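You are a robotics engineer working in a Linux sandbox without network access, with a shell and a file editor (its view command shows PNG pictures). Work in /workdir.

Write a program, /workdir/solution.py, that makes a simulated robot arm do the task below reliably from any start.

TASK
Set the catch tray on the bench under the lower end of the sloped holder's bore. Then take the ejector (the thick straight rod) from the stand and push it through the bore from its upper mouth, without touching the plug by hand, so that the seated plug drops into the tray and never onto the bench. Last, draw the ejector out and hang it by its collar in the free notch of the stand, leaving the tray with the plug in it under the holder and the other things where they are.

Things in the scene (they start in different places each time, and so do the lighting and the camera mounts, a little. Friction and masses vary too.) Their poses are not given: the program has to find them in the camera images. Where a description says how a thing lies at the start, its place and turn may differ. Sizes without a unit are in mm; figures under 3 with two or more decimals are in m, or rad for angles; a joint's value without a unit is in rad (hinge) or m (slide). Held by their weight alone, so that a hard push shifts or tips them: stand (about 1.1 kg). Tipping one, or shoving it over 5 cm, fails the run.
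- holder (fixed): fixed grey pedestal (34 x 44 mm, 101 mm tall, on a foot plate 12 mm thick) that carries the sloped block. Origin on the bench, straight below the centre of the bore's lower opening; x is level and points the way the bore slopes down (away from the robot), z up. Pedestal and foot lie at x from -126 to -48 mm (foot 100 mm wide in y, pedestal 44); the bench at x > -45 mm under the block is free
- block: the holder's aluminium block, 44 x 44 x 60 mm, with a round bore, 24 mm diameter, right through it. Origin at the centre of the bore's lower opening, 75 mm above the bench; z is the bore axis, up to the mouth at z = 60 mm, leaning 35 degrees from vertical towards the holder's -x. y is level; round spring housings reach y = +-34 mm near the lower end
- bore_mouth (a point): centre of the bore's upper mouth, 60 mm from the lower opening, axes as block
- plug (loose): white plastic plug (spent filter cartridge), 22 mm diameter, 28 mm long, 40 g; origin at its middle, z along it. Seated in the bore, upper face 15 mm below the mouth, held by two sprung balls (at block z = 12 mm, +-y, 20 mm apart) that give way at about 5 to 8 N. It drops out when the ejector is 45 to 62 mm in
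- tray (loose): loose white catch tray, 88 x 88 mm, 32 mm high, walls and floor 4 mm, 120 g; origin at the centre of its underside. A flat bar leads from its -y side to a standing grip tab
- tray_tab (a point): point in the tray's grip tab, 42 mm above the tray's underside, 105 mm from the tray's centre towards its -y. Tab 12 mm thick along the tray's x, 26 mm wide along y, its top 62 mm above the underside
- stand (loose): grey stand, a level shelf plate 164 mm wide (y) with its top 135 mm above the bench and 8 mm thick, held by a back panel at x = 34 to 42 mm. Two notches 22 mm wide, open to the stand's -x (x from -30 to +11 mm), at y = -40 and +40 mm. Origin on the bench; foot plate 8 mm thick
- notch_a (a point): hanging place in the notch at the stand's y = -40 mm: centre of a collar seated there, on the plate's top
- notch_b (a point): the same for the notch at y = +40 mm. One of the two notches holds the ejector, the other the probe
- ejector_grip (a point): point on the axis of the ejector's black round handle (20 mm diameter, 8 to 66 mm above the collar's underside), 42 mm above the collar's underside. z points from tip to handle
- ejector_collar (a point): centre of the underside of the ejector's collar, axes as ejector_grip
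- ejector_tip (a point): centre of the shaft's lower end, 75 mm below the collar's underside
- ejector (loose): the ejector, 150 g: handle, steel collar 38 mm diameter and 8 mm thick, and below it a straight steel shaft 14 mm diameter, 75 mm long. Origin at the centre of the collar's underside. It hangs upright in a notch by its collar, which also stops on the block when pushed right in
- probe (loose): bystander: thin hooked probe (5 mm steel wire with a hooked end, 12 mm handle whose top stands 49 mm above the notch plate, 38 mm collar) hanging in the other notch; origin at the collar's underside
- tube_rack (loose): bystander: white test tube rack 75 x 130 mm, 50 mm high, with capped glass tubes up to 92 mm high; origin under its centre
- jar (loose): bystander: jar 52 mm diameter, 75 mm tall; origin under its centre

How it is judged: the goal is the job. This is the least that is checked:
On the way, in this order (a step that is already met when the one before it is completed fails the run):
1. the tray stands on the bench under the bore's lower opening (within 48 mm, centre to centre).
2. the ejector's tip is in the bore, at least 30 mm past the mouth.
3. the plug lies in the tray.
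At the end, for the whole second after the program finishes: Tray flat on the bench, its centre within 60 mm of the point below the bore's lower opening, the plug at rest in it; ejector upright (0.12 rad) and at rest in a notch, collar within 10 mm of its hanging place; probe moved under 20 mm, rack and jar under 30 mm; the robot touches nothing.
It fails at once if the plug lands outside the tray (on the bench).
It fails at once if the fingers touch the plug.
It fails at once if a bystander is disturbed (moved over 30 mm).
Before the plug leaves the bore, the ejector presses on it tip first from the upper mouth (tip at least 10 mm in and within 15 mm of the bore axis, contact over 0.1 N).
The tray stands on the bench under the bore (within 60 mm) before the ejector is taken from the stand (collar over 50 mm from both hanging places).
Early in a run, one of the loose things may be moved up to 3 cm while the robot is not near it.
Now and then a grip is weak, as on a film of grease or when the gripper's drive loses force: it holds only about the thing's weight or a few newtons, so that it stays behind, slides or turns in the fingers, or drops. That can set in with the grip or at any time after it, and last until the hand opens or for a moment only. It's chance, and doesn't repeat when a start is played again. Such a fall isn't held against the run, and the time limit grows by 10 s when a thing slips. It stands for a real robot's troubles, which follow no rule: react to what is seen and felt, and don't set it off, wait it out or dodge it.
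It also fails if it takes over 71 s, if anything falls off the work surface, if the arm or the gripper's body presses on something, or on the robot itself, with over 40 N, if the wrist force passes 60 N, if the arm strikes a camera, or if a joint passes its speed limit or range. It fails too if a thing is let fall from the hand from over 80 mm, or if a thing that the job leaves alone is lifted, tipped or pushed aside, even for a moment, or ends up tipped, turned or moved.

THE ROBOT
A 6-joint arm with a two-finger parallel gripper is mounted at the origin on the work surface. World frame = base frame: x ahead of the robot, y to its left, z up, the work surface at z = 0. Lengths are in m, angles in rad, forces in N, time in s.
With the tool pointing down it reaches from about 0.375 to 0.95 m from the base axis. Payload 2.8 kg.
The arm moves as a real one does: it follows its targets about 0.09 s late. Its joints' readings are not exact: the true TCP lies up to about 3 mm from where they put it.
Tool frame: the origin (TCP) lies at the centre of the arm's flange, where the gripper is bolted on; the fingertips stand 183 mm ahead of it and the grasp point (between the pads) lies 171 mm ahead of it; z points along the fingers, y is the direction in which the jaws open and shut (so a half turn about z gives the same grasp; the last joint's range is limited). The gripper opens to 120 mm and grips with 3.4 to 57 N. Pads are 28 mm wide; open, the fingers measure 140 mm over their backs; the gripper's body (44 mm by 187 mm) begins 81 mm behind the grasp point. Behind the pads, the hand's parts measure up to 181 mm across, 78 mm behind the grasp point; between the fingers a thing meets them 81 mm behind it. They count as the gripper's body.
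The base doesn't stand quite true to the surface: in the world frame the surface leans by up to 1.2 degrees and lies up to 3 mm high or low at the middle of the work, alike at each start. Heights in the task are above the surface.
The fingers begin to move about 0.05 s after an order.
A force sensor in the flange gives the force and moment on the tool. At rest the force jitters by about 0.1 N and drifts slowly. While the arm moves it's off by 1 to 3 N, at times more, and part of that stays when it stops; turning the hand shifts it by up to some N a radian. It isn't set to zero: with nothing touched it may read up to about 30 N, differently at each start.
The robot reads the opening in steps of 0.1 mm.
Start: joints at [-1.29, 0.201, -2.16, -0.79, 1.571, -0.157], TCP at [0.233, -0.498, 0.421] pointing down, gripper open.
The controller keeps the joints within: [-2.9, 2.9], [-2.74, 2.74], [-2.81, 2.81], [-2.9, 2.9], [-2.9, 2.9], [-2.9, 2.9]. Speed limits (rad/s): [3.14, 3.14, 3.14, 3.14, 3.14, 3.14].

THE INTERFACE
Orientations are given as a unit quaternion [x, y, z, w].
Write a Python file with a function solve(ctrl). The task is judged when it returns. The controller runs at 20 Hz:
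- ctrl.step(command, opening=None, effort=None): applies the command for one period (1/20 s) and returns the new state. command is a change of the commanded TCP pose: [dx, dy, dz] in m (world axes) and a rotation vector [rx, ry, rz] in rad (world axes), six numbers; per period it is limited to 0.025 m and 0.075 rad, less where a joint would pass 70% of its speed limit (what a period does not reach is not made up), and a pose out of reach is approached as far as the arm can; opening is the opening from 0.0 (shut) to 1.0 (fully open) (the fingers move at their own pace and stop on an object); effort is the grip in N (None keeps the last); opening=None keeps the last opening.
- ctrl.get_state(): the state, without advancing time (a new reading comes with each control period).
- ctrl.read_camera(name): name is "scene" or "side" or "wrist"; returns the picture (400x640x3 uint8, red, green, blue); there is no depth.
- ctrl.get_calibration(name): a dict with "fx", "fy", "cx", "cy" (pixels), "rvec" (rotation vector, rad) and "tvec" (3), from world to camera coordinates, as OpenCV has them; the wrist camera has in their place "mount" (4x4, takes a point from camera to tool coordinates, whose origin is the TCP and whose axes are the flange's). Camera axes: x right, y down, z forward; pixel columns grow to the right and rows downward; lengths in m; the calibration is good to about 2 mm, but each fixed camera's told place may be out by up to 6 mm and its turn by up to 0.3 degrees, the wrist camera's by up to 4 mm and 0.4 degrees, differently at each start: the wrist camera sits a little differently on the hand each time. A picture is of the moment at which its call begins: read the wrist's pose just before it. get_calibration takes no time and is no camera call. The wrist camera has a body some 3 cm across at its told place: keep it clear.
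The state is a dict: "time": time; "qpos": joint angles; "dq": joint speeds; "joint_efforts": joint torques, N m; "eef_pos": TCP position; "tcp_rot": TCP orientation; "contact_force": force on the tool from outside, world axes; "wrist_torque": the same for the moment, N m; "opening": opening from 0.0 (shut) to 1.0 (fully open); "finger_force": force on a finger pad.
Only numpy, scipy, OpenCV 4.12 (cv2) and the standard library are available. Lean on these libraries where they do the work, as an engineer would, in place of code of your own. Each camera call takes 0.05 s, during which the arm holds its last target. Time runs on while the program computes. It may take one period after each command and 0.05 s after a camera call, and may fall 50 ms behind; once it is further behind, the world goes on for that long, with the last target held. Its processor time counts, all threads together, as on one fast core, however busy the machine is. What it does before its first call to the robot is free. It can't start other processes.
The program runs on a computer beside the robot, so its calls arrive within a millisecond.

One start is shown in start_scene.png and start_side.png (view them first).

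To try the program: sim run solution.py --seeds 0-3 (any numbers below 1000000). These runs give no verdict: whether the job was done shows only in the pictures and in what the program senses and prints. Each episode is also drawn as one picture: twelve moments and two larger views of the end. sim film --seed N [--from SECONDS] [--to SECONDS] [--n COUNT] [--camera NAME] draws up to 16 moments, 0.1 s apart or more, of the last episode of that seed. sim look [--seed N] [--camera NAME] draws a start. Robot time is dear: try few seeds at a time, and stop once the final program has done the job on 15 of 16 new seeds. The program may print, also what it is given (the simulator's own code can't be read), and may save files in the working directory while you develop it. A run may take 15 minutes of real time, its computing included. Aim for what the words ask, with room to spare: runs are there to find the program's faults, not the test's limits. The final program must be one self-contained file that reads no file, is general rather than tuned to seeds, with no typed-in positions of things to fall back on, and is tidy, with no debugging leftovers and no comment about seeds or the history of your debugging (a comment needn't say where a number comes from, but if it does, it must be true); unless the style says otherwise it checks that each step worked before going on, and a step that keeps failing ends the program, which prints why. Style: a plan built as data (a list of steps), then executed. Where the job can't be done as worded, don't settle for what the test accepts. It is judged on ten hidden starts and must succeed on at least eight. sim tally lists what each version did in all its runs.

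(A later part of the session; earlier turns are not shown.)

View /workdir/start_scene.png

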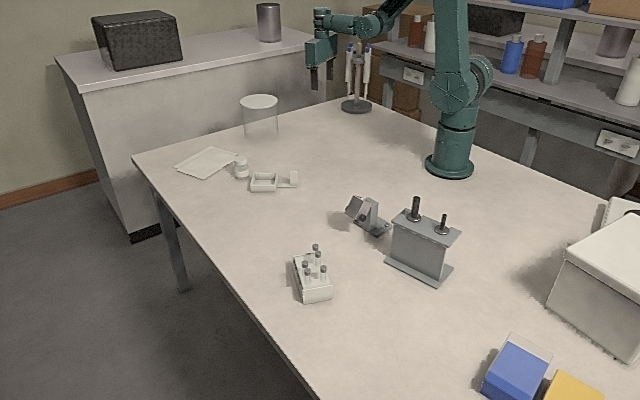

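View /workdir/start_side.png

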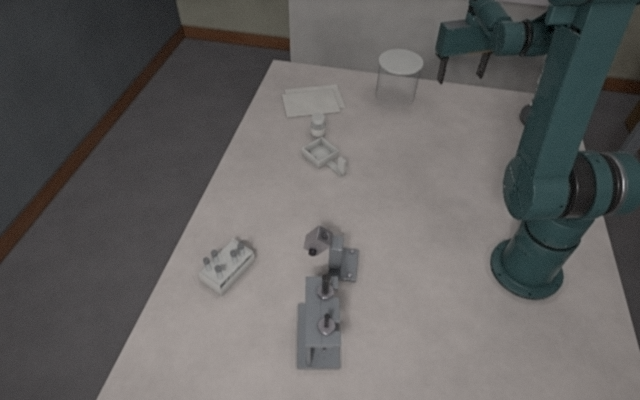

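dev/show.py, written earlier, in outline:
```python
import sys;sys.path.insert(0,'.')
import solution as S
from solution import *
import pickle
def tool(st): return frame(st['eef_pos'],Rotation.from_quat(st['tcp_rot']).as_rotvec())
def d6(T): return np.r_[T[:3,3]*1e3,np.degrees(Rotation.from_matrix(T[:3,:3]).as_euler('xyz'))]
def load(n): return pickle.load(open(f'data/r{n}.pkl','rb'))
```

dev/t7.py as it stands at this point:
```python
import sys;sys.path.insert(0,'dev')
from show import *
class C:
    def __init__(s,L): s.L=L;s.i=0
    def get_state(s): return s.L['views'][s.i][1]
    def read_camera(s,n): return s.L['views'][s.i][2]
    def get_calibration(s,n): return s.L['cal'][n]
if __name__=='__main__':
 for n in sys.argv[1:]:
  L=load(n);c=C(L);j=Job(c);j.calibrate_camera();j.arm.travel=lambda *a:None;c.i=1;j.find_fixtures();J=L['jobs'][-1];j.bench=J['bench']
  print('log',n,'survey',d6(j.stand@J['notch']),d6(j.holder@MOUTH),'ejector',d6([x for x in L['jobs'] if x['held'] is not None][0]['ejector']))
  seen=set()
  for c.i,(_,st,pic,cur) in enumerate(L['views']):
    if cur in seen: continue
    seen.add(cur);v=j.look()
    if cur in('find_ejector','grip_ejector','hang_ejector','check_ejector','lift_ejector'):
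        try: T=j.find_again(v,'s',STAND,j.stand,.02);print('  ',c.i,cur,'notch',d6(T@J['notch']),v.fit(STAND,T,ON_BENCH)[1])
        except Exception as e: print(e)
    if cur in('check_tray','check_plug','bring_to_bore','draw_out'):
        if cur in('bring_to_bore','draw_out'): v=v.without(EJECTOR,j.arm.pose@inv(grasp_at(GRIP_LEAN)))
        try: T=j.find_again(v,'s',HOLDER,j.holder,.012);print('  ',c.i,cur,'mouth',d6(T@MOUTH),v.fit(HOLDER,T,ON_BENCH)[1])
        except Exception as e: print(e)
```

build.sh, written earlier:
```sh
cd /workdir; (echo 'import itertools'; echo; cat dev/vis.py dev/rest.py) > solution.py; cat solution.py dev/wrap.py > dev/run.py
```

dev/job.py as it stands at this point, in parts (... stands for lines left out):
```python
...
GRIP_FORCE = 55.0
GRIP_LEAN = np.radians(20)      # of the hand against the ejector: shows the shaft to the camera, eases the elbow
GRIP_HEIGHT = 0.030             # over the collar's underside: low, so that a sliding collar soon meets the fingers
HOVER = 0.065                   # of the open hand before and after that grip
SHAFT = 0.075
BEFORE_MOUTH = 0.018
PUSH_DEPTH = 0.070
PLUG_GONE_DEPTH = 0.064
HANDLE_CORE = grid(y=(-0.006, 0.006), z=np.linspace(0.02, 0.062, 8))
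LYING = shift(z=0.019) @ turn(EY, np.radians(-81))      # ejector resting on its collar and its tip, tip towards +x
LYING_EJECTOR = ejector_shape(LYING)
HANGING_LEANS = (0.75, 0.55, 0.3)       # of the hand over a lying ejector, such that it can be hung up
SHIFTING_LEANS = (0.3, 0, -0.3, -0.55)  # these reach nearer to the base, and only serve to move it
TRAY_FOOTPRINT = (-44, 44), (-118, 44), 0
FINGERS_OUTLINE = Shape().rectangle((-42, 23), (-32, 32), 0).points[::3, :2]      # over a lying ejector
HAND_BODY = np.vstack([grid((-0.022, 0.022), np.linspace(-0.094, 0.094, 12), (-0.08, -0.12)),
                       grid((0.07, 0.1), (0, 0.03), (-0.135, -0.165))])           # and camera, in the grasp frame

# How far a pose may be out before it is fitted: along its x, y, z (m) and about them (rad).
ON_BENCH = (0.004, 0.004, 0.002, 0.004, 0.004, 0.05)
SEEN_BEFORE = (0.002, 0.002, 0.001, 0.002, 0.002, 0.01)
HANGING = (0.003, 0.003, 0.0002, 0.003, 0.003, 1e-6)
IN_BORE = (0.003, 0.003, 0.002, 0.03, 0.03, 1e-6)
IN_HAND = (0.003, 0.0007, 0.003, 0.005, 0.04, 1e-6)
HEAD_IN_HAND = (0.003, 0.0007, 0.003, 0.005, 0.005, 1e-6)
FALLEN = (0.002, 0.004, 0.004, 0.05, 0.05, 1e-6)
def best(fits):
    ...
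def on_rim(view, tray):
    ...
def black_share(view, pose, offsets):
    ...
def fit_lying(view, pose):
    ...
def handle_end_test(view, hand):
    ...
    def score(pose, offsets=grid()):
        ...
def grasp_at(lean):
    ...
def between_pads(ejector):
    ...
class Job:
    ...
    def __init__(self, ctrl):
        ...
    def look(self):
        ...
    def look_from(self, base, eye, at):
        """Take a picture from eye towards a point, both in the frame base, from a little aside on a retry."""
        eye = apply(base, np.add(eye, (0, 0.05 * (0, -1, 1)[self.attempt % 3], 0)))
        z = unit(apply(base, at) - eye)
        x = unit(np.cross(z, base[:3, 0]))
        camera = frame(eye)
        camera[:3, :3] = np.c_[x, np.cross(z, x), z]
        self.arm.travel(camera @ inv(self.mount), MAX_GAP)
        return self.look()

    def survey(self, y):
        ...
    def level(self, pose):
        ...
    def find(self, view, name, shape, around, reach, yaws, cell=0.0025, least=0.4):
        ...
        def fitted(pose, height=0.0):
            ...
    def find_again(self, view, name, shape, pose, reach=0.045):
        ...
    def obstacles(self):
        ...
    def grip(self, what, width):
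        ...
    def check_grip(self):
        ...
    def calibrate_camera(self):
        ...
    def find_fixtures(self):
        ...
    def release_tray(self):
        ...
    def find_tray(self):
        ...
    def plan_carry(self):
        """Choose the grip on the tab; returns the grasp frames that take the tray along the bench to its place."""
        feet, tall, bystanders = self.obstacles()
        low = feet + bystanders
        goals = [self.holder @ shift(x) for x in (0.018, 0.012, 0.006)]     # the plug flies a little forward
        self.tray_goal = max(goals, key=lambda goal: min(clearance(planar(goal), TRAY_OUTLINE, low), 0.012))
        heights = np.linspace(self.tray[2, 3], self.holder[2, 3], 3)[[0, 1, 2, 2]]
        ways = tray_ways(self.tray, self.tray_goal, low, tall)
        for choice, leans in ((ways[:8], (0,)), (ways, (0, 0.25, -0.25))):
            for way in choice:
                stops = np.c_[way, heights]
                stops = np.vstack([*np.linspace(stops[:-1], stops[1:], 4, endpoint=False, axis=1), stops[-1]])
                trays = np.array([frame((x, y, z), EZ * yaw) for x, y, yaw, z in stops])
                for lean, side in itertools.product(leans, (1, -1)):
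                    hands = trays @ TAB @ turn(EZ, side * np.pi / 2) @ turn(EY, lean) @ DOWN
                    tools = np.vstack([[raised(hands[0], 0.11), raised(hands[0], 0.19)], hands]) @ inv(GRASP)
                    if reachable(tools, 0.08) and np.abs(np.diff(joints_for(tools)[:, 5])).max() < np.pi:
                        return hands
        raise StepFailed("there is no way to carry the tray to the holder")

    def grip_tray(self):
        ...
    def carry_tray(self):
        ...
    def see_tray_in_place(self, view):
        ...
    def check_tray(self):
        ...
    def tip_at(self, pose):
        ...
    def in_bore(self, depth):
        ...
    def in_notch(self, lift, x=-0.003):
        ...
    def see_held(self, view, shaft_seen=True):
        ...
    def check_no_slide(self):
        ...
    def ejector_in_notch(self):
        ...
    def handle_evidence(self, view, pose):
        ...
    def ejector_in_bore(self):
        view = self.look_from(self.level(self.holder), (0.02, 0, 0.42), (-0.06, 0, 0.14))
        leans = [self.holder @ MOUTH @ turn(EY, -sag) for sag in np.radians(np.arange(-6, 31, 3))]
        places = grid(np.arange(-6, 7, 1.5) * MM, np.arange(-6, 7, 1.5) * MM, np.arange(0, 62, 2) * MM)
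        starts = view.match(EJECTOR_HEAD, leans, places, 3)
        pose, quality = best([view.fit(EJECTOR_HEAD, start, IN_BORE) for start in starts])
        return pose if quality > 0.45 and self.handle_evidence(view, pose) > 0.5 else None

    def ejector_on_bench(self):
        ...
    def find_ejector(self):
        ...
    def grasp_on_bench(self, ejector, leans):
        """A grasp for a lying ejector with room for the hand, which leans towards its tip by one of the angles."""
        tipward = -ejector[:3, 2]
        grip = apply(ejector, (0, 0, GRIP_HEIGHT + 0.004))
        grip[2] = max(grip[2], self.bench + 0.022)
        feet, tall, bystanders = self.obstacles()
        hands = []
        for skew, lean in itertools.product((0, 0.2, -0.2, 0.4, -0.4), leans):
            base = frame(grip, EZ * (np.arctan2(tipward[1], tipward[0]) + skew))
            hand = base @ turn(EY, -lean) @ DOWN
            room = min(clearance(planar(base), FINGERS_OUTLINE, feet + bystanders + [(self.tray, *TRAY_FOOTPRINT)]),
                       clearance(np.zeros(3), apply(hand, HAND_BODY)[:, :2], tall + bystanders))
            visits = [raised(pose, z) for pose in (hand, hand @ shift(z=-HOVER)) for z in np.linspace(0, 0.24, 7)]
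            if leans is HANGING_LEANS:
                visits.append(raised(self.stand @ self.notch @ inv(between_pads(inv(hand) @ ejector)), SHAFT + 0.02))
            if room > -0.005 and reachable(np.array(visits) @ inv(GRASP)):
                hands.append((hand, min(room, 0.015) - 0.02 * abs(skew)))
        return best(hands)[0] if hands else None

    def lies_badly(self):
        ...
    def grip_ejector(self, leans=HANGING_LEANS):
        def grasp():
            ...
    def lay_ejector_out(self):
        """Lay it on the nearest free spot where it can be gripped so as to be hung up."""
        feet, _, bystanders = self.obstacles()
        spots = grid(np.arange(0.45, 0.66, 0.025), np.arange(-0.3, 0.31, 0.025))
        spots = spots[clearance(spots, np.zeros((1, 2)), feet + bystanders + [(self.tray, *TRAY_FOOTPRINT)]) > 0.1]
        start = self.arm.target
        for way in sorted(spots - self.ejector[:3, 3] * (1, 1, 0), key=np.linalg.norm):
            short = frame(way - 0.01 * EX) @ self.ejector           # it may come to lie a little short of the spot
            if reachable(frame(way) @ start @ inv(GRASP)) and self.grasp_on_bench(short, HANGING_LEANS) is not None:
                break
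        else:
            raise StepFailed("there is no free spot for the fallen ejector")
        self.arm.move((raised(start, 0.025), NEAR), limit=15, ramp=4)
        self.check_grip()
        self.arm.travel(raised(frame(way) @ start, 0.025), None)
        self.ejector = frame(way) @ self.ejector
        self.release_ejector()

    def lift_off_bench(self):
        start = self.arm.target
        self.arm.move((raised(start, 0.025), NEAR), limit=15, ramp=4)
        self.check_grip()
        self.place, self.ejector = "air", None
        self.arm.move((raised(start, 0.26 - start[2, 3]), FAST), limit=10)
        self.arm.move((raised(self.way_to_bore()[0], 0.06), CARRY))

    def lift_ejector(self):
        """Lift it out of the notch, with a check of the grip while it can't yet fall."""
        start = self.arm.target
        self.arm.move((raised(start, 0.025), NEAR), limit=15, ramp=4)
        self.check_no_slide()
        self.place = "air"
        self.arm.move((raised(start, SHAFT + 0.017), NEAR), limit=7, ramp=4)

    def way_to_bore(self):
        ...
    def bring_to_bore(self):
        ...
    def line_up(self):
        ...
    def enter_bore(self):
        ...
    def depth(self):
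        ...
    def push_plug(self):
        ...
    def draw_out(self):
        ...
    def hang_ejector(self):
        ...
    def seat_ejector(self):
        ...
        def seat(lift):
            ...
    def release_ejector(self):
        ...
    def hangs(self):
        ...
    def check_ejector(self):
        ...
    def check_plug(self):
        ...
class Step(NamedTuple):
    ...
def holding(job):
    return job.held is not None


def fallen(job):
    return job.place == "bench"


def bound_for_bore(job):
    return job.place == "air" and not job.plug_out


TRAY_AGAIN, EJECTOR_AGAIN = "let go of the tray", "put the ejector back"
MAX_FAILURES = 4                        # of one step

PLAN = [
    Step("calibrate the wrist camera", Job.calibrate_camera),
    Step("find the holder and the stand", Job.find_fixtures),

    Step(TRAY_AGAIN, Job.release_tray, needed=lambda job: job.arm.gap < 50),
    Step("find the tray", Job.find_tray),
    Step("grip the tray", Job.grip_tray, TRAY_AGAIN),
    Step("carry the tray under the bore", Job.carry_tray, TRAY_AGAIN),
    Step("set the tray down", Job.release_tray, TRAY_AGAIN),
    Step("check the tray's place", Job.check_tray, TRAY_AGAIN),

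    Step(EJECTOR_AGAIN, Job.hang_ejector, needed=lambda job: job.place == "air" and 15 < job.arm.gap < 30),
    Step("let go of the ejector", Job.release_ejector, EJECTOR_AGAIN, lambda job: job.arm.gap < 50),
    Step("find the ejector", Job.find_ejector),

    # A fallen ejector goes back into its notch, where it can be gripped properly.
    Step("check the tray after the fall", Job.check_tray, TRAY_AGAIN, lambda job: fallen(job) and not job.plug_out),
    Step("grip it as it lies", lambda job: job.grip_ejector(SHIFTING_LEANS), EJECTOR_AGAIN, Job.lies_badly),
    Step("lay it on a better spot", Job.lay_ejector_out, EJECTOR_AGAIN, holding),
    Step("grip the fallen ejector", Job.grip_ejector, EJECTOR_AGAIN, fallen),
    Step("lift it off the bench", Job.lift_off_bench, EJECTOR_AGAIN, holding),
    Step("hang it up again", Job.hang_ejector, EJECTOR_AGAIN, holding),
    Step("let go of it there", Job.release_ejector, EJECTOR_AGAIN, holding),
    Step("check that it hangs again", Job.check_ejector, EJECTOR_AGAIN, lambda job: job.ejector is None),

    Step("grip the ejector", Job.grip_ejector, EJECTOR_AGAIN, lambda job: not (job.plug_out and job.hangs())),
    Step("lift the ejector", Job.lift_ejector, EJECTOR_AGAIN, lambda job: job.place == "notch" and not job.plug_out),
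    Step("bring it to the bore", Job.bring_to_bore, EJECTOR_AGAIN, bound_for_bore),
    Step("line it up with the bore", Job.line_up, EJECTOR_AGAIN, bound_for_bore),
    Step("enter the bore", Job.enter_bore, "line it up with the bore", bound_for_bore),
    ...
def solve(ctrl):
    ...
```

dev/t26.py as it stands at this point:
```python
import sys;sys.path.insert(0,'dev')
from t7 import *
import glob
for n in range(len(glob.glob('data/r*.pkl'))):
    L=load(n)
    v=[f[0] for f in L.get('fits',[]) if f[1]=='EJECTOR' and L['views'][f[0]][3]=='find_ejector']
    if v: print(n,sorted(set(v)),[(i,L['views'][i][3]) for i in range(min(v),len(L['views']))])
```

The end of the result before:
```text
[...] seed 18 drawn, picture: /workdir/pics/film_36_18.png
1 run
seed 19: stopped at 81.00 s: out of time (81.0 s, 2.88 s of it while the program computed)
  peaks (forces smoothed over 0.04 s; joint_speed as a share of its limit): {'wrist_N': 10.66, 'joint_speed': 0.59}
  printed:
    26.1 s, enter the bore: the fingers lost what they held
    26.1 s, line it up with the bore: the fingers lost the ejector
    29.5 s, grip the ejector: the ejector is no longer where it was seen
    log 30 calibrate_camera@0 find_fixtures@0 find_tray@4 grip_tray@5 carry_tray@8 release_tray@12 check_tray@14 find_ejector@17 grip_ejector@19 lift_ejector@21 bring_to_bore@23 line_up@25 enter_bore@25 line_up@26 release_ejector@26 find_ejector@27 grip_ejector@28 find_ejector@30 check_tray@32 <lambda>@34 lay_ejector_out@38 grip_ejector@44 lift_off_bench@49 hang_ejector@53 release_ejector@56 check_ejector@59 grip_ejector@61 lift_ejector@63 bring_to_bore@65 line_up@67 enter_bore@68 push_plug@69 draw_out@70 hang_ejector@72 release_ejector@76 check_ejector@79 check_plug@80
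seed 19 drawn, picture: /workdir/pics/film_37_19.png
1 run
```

```bash
cd /workdir && python3 dev/show.py 28 | grep -E "^[12] "; python3 - <<'E'
import sys;sys.path.insert(0,'dev')
from show import *
L=load(28);M=load(30)
cv2.imwrite('m.png',np.vstack([np.hstack([overlay(L,1,1.5),overlay(L,2,1.5)]),np.hstack([overlay(M,9,1.5),overlay(M,10,1.5)]),np.hstack([overlay(M,11,1.5),overlay(M,12,1.5)])]))
E
python3 dev/show.py 30 >/tmp/o; grep -E "^(9|10|11) " /tmp/o; python3 - <<'E'
import sys;sys.path.insert(0,'/workdir/dev')
import os;os.chdir('/workdir')
from show import *
L=load(28);M=load(30)
cv2.imwrite('m.png',np.vstack([np.hstack([overlay(L,1,1.5),overlay(L,2,1.5)]),np.hstack([overlay(M,9,1.5),overlay(M,10,1.5)]),np.hstack([overlay(M,11,1.5),overlay(M,12,1.5)])]))
E
```

View /workdir/m.png

```text
1 2.3 find_fixtures STAND [475.5 226.7  -2.2   0.3   0.5   2.6] 0.89 moved [ 0.5  1.7 -2.2]
1 2.3 find_fixtures STAND [475.6 226.7  -2.8   0.3   0.6   2.6] 0.88 moved [0.2 1.2 0.2]
1 2.3 find_fixtures STAND [475.5 226.6  -1.7   0.3   0.5   2.6] 0.89 moved [ 0.8  2.1 -4.7]
1 2.3 find_fixtures HOLDER [880.2 189.4   1.7   0.    0.   -1.8] 0.7 moved [ 0.2 -3.1  1.7]
1 2.3 find_fixtures HOLDER [879.5 160.7   1.1   0.    0.   -2. ] 0.8 moved [-0.5 -4.3  1.1]
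1 2.3 find_fixtures HOLDER [878.9 152.8   1.4  -0.    0.   -2.4] 0.78 moved [1.4 2.8 1.4]
1 2.3 find_fixtures HOLDER [499.4 -87.3  -0.9  -0.3   0.1  -4.6] 0.75 moved [-0.6  0.2 -0.9]
1 2.3 find_fixtures HOLDER [878.2 118.   -0.2  -0.   -0.   -4.5] 0.5 moved [ 0.7 -2.  -0.2]
1 2.3 find_fixtures HOLDER [881.  203.4   1.1   0.1  -0.   -0.8] 0.63 moved [ 1.  -6.6  1.1]
1 2.3 find_fixtures HOLDER [499.8 -88.   -2.7  -0.3   0.1  -4.6] 0.75 moved [-0.7  0.6  0.3]
1 2.3 find_fixtures HOLDER [499.  -86.5   1.1  -0.3   0.1  -4.7] 0.74 moved [-0.5 -0.1 -1.9]
2 3.6 find_fixtures STAND [475.1 223.3   0.5  -0.6   0.4   2.3] 0.83 moved [ 0.1 -1.7  0.5]
2 3.6 find_fixtures STAND [475.6 211.8   0.1   0.    0.5   2.7] 0.57 moved [0.6 4.3 0.1]
2 3.6 find_fixtures STAND [475.1 223.5  -0.1  -0.6   0.5   2.3] 0.83 moved [-0.3 -2.2  2.9]
2 3.6 find_fixtures STAND [475.  223.2   1.2  -0.5   0.4   2.3] 0.84 moved [ 0.4 -1.1 -1.8]
2 3.6 find_fixtures HOLDER [878.5 154.4   1.2  -0.    0.   -2.7] 0.7 moved [1.  1.9 1.2]
2 3.6 find_fixtures HOLDER [881.3 193.1  -1.   -0.   -0.   -2. ] 0.67 moved [ 1.3 -1.9 -1. ]
2 3.6 find_fixtures HOLDER [879.7 177.4   0.5   0.    0.   -1.9] 0.64 moved [ 2.2 -2.6  0.5]
2 3.6 find_fixtures HOLDER [877.5 120.7   0.7   0.    0.   -1.8] 0.66 moved [ 0.  -4.3  0.7]
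2 3.6 find_fixtures HOLDER [498.3 -86.6   1.2  -0.2   0.   -5.5] 0.77 moved [-1.7 -4.1  1.2]
2 3.6 find_fixtures HOLDER [850.2 153.7  -0.4   0.1  -0.   -2.4] 0.52 moved [-4.8 -6.3 -0.4]
2 3.6 find_fixtures HOLDER [880.7 210.8   0.8   0.   -0.   -1.2] 0.54 moved [ 0.7 -1.7  0.8]
2 3.6 find_fixtures HOLDER [498.5 -87.1  -0.5  -0.2   0.1  -5.5] 0.76 moved [-2.  -3.8  2.5]
2 3.6 find_fixtures HOLDER [498.1 -86.1   2.7  -0.2  -0.1  -5.5] 0.76 moved [-1.4 -4.4 -0.3]
2 3.6 find_fixtures RACK [772.9 172.   -5.2   0.1   0.3  -2.1] 0.78 moved [ 2.9  2.  -5.2]
2 3.6 find_fixtures RACK [768.2 139.7   1.   -0.1  -0.2 177.9] 0.6 moved [ 0.7 -0.3  1. ]
2 3.6 find_fixtures RACK [770.3 183.5   0.2   0.1   0.2  -2.4] 0.55 moved [ 0.3 -4.   0.2]
2 3.6 find_fixtures RACK [761.  172.   -3.7  -0.1   0.1 177.5] 0.63 moved [ 6.  -0.5 -3.7]
2 3.6 find_fixtures RACK [773.8 172.3  -6.8   0.1   0.3  -2.1] 0.79 moved [ 2.   1.8 -3.8]
2 3.6 find_fixtures RACK [770.9 171.   -1.8   0.1   0.3  -2.2] 0.72 moved [ 2.8  1.5 -4.8]
10 28.2 find_ejector EJECTOR_HEAD [538.4 -46.7 152.6  -0.1 -39.7 -14.8] 0.45 moved [0.7 1.5 3.2]
10 28.2 find_ejector EJECTOR_HEAD [535.5 -46.2 149.3  -0.5 -37.1 -14.9] 0.4 moved [2.3 0.7 1.2]
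10 28.2 find_ejector EJECTOR_HEAD [538.3 -46.6 153.3  -0.1 -38.7 -14.9] 0.48 moved [1.7 1.3 2.6]
11 29.5 grip_ejector EJECTOR_HEAD [536.5 -49.1 154.7  -3.4 -38.2 -14.9] 0.34 moved [-1.8 -2.5  1.3]
11 29.5 grip_ejector EJECTOR_HEAD [540.6 -50.1 159.1  -1.2 -39.6 -14.9] 0.32 moved [-0.4  0.3  3. ]
```

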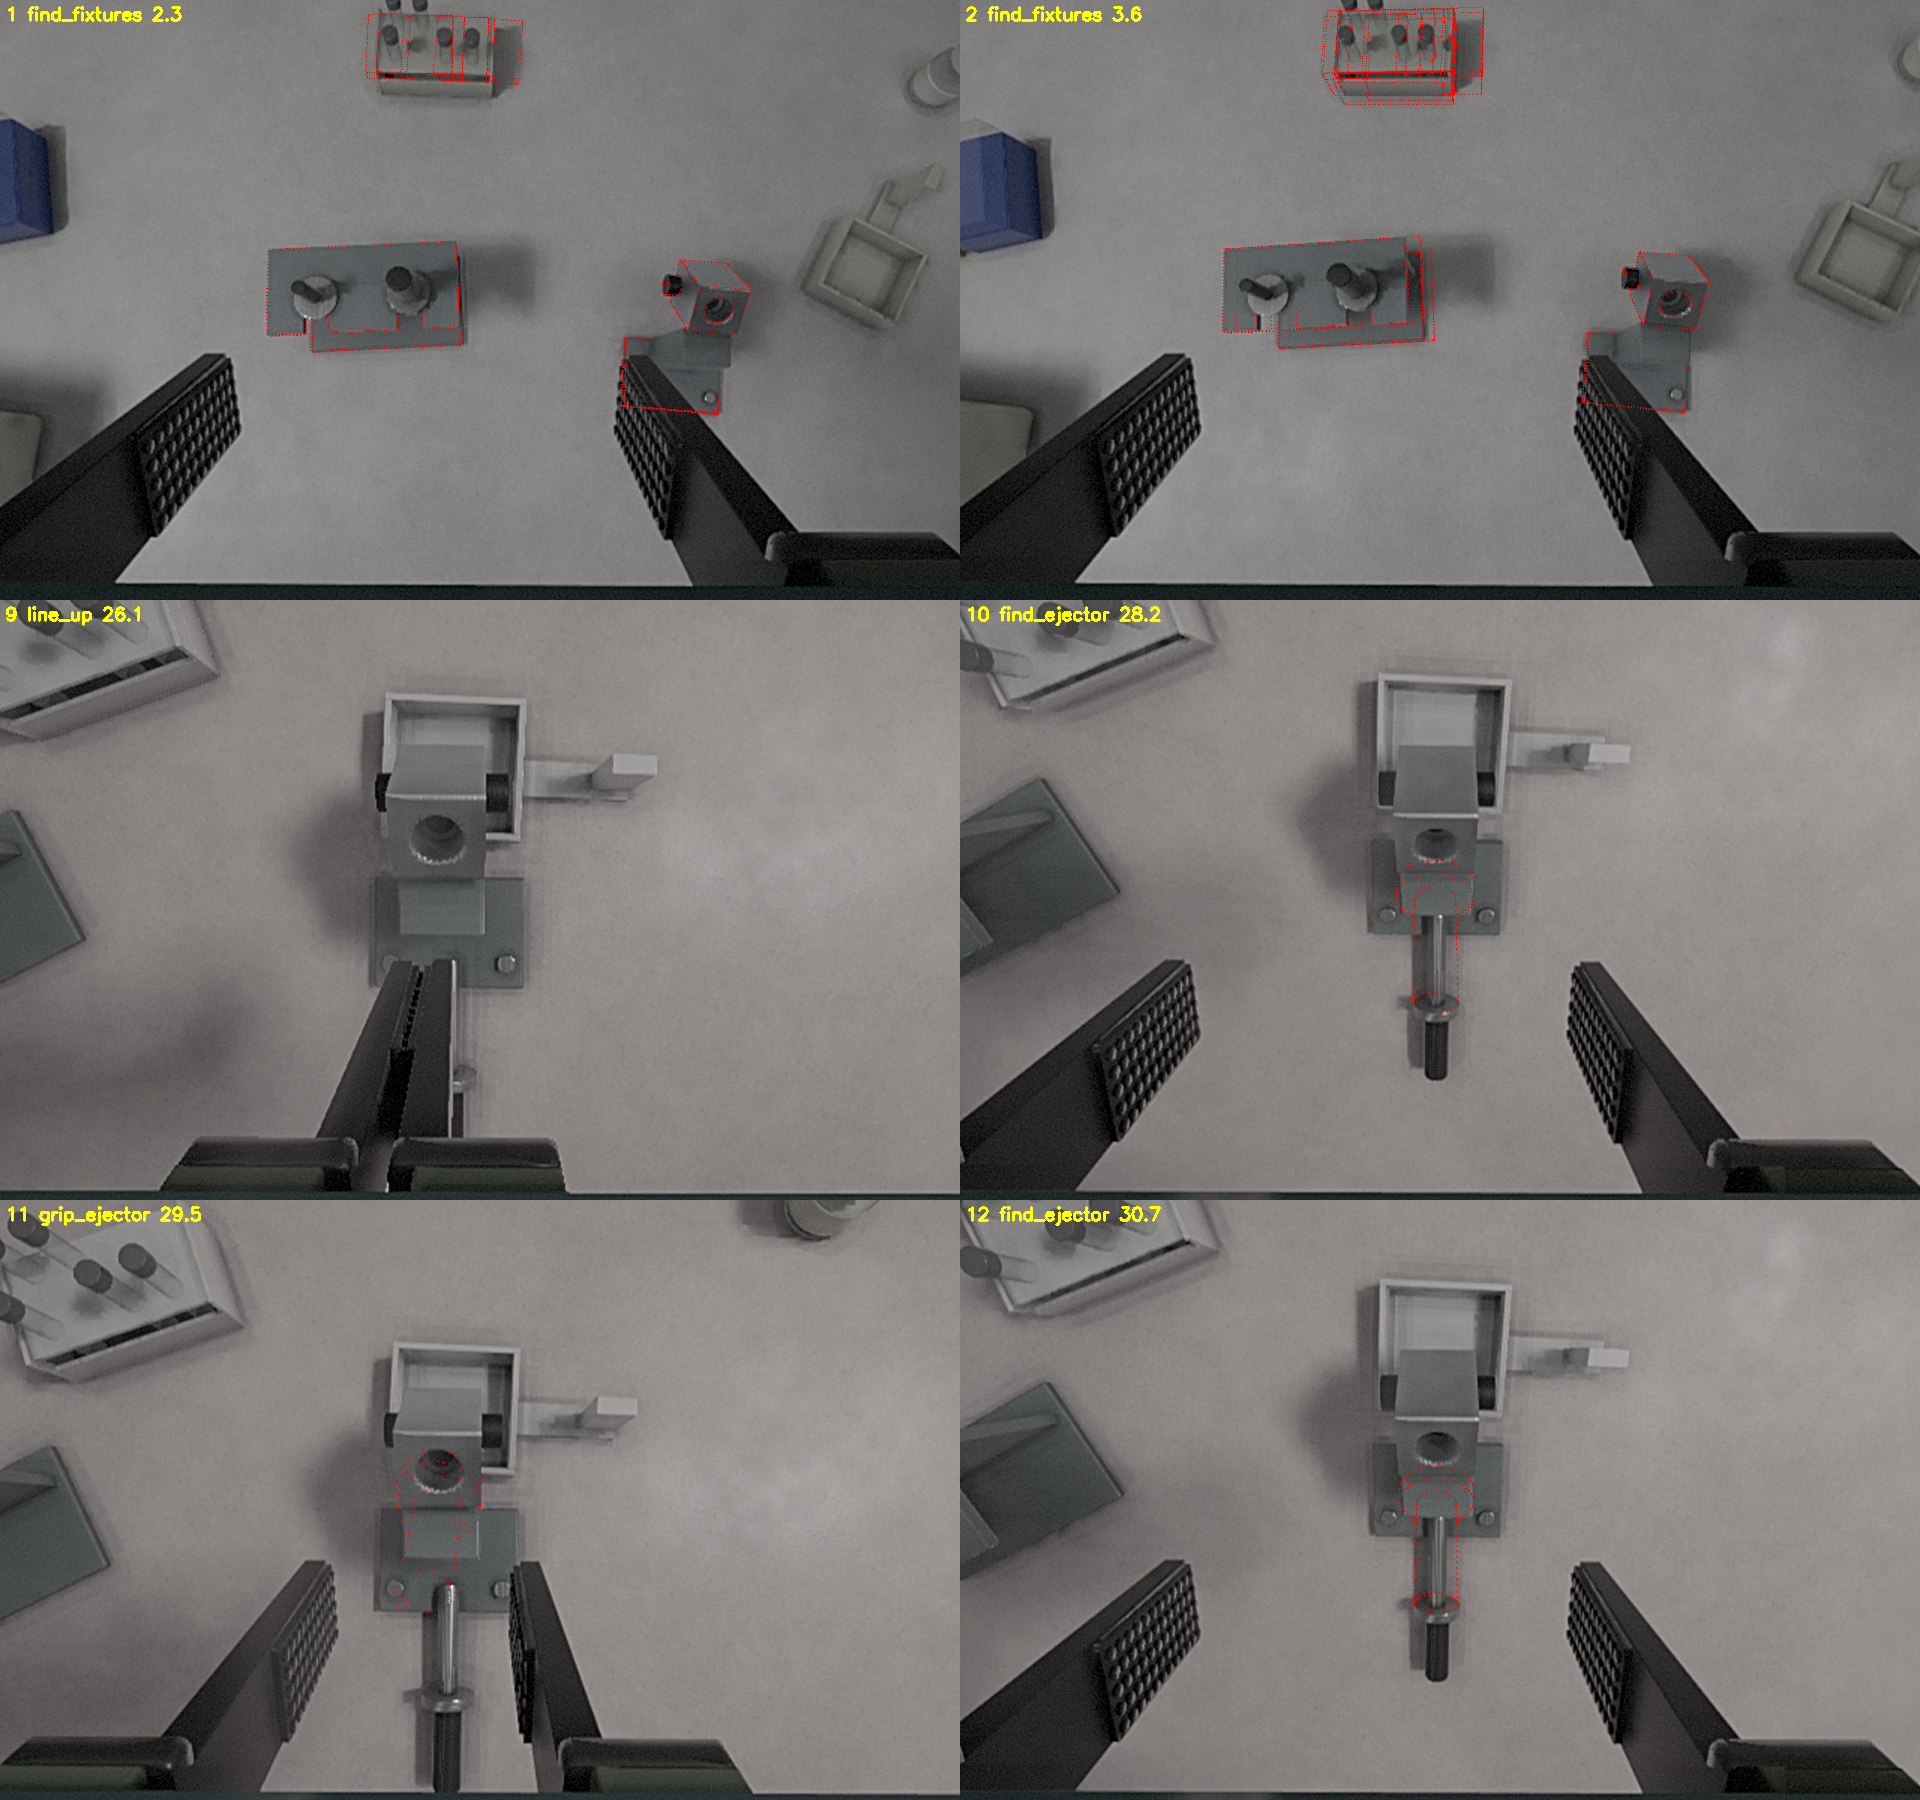

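```bash
cd /workdir && python3 - <<'E'
s=open('dev/job.py').read()
def rep(a,b):
    global s
    assert s.count(a)==1,(s.count(a),a)
    s=s.replace(a,b)
def between(a,b,new):
    global s
    i=s.index(a);j=s.index(b,i);s=s[:i]+new+s[j:]
rep('''        eye = apply(base, np.add(eye, (0, 0.05 * (0, -1, 1)[self.attempt % 3], 0)))
        z = unit(apply(base, at) - eye)
''','''        base = base @ shift(*ASIDE[self.attempt % len(ASIDE)])
        eye = apply(base, eye)
        z = unit(apply(base, at) - eye)
''')
rep('''# How far a pose may be out''','''ASIDE = [(0, 0), (-0.02, -0.07), (-0.02, 0.06), (0.03, 0)]     # shift of a viewpoint, attempt by attempt

# How far a pose may be out''')
rep('''        return pose if quality > 0.45 and self.handle_evidence(view, pose) > 0.5 else None''','''        return pose if quality > 0.45 and black_share(view, pose, grid())[0] > 0.55 else None''')
between('''        self.arm.travel(raised(frame(way) @ start, 0.025), None)''','''    def lift_ejector''','''        path, goal = np.linspace(0, way, 12), raised(frame(way) @ start, 0.025)
        if min(*clearance(path, apply(self.ejector, EJECTOR.points)[:, :2], things),
               *clearance(path, apply(start, HAND_BODY)[:, :2], tall + bystanders)) > 0.01:
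            self.arm.move((goal, CARRY), limit=7, ramp=4)
        else:
            self.arm.travel(goal, None)
        self.ejector = frame(way) @ self.ejector
        self.release_ejector()
        self.arm.move((self.grasp_on_bench(short, HANGING_LEANS) @ shift(z=-HOVER), CARRY), ramp=4)

    def lift_off_bench(self):
        start, before_notch = self.arm.target, self.way_to_bore()[0]
        self.arm.move((raised(start, 0.025), NEAR), limit=15, ramp=4)
        self.check_grip()
        self.place, self.ejector = "air", None
        self.arm.move((raised(start, 0.26 - start[2, 3]), FAST), (raised(before_notch, 0.06), FAST),
                      (before_notch, CARRY), limit=8)

''')
rep('''        feet, _, bystanders = self.obstacles()
        spots = grid(np.arange(0.45, 0.66, 0.025), np.arange(-0.3, 0.31, 0.025))
        spots = spots[clearance(spots, np.zeros((1, 2)), feet + bystanders + [(self.tray, *TRAY_FOOTPRINT)]) > 0.1]
''','''        feet, tall, bystanders = self.obstacles()
        things = feet + bystanders + [(self.tray, *TRAY_FOOTPRINT)]
        spots = grid(np.arange(0.45, 0.66, 0.025), np.arange(-0.3, 0.31, 0.025))
        spots = spots[clearance(spots, np.zeros((1, 2)), things) > 0.1]
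''')
rep('''    Step("check the tray after the fall", Job.check_tray, TRAY_AGAIN, lambda job: fallen(job) and not job.plug_out),''','''    Step("check the tray after the fall", Job.check_tray, TRAY_AGAIN, fallen_by_empty_tray),''')
rep('''def bound_for_bore''','''def fallen_by_empty_tray(job):
    return fallen(job) and not job.plug_out and distance(job.ejector, job.tray) < 0.14


def bound_for_bore''')
rep('''Job.enter_bore, "line it up with the bore", bound''','''Job.enter_bore, "line it up with the bore", bound''')
open('dev/job.py','w').write(s)
E
sh dev/build.sh
cat > dev/t31.py <<'E'
import sys;sys.path.insert(0,'dev')
from t7 import *
import glob
seen=set()
for n in range(len(glob.glob('data/r*.pkl'))):
    L=load(n)
    if 'jobs' not in L: continue
    for k,nm,cam,p0,T,q in L['fits']:
        if nm=='EJECTOR_HEAD' and L['views'][k][3]=='find_ejector' and d6(T)[4]<-20:
            print(' bore',n,k,round(q,2),black_share(View(L['views'][k][2],L['cal']['wrist'],cam),T,grid()))
    c=C(L);j=Job(c);j.arm.travel=lambda *a:None
    try:
        j.calibrate_camera();c.i=1;v,mid=j.survey(.13);st=j.find(v,"stand", STAND, mid, 0.28, np.arange(-72, 73, 4))
        key=tuple((st[:2,3]*50).round())
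        if key in seen: continue
        seen.add(key)
        w=v.without(STAND,st,2);h=j.find(w,'h',HOLDER,mid,.3,np.arange(-60,61,4),least=0)
        print(n,'stand',d6(st)[[0,1,5]],round(v.fit(STAND,st,ON_BENCH)[1],2),round(v.coverage(STAND,st),2),'holder',d6(h)[[0,1,5]],round(w.fit(HOLDER,h,ON_BENCH)[1],2),round(w.coverage(HOLDER,h),2))
    except Exception as e: print(n,e)
E
python3 dev/t31.py
```

```text
1 stand [541.6 256.5   8.7] 0.74 1.0 holder [594.5  54.1 -14.1] 0.83 1.0
2 stand [419.2 293.2   0. ] 0.6 0.9 holder [543.  -65.2 -14.2] 0.84 0.87
3 stand [556.4 383.    9.5] 0.71 1.0 holder [598.3  45.9   2.6] 0.84 1.0
4 stand [566.4 303.9   3.8] 0.74 1.0 holder [669.9  75.8  15.2] 0.73 1.0
9 stand [550.7 217.4  -7.1] 0.8 1.0 holder [654.5 -34.1  -4.8] 0.78 1.0
10 stand [480.3 364.3  10.9] 0.79 0.96 holder [599.7 129.5  -9.2] 0.87 1.0
12 stand [568.3 317.3  17.1] 0.75 1.0 holder [547.3 -80.   -7.9] 0.81 0.88
13 stand [475.6 319.8   1.9] 0.9 1.0 holder [560.6   3.5   9.7] 0.85 1.0
14 stand [561.5 369.8   9.6] 0.69 1.0 holder [645.4  41.    8.4] 0.8 1.0
 bore 15 17 0.82 [1.]
 bore 15 17 0.81 [1.]
 bore 15 17 0.83 [1.]
16 stand [377.6 299.3  24.8] 0.63 0.81 holder [606.   97.3  -8.3] 0.84 1.0
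17 stand [539.2 213.4   1.8] 0.75 1.0 holder [606.5 -16.3 -12.1] 0.79 1.0
18 stand [425.1 187.7  13.9] 0.86 1.0 holder [666.8 108.8 -10.4] 0.74 1.0
19 stand [404.2 181.1  38.5] 0.8 1.0 holder [654.   45.2 -15.6] 0.8 1.0
20 stand [439.7 218.6  19.4] 0.81 1.0 holder [659.5  28.5  12.2] 0.78 1.0
21 stand [369.8 337.6  42.1] 0.77 0.75 holder [ 567.1 -114.    -5. ] 0.9 1.0
22 stand [470.2 200.2  25.7] 0.83 1.0 holder [697.2 -61.8 -16.4] 0.76 1.0
28 stand [475.5 226.6   2.6] 0.88 1.0 holder [499.8 -88.   -4.6] 0.75 0.7
 bore 30 10 0.45 [0.2]
 bore 30 10 0.4 [0.2]
 bore 30 10 0.48 [0.2]
 bore 30 12 0.41 [0.2]
 bore 30 12 0.39 [0.2]
 bore 30 12 0.42 [0.2]
30 stand [574.7 289.2  11.5] 0.74 1.0 holder [582.7 -60.1 -17.4] 0.75 1.0
```

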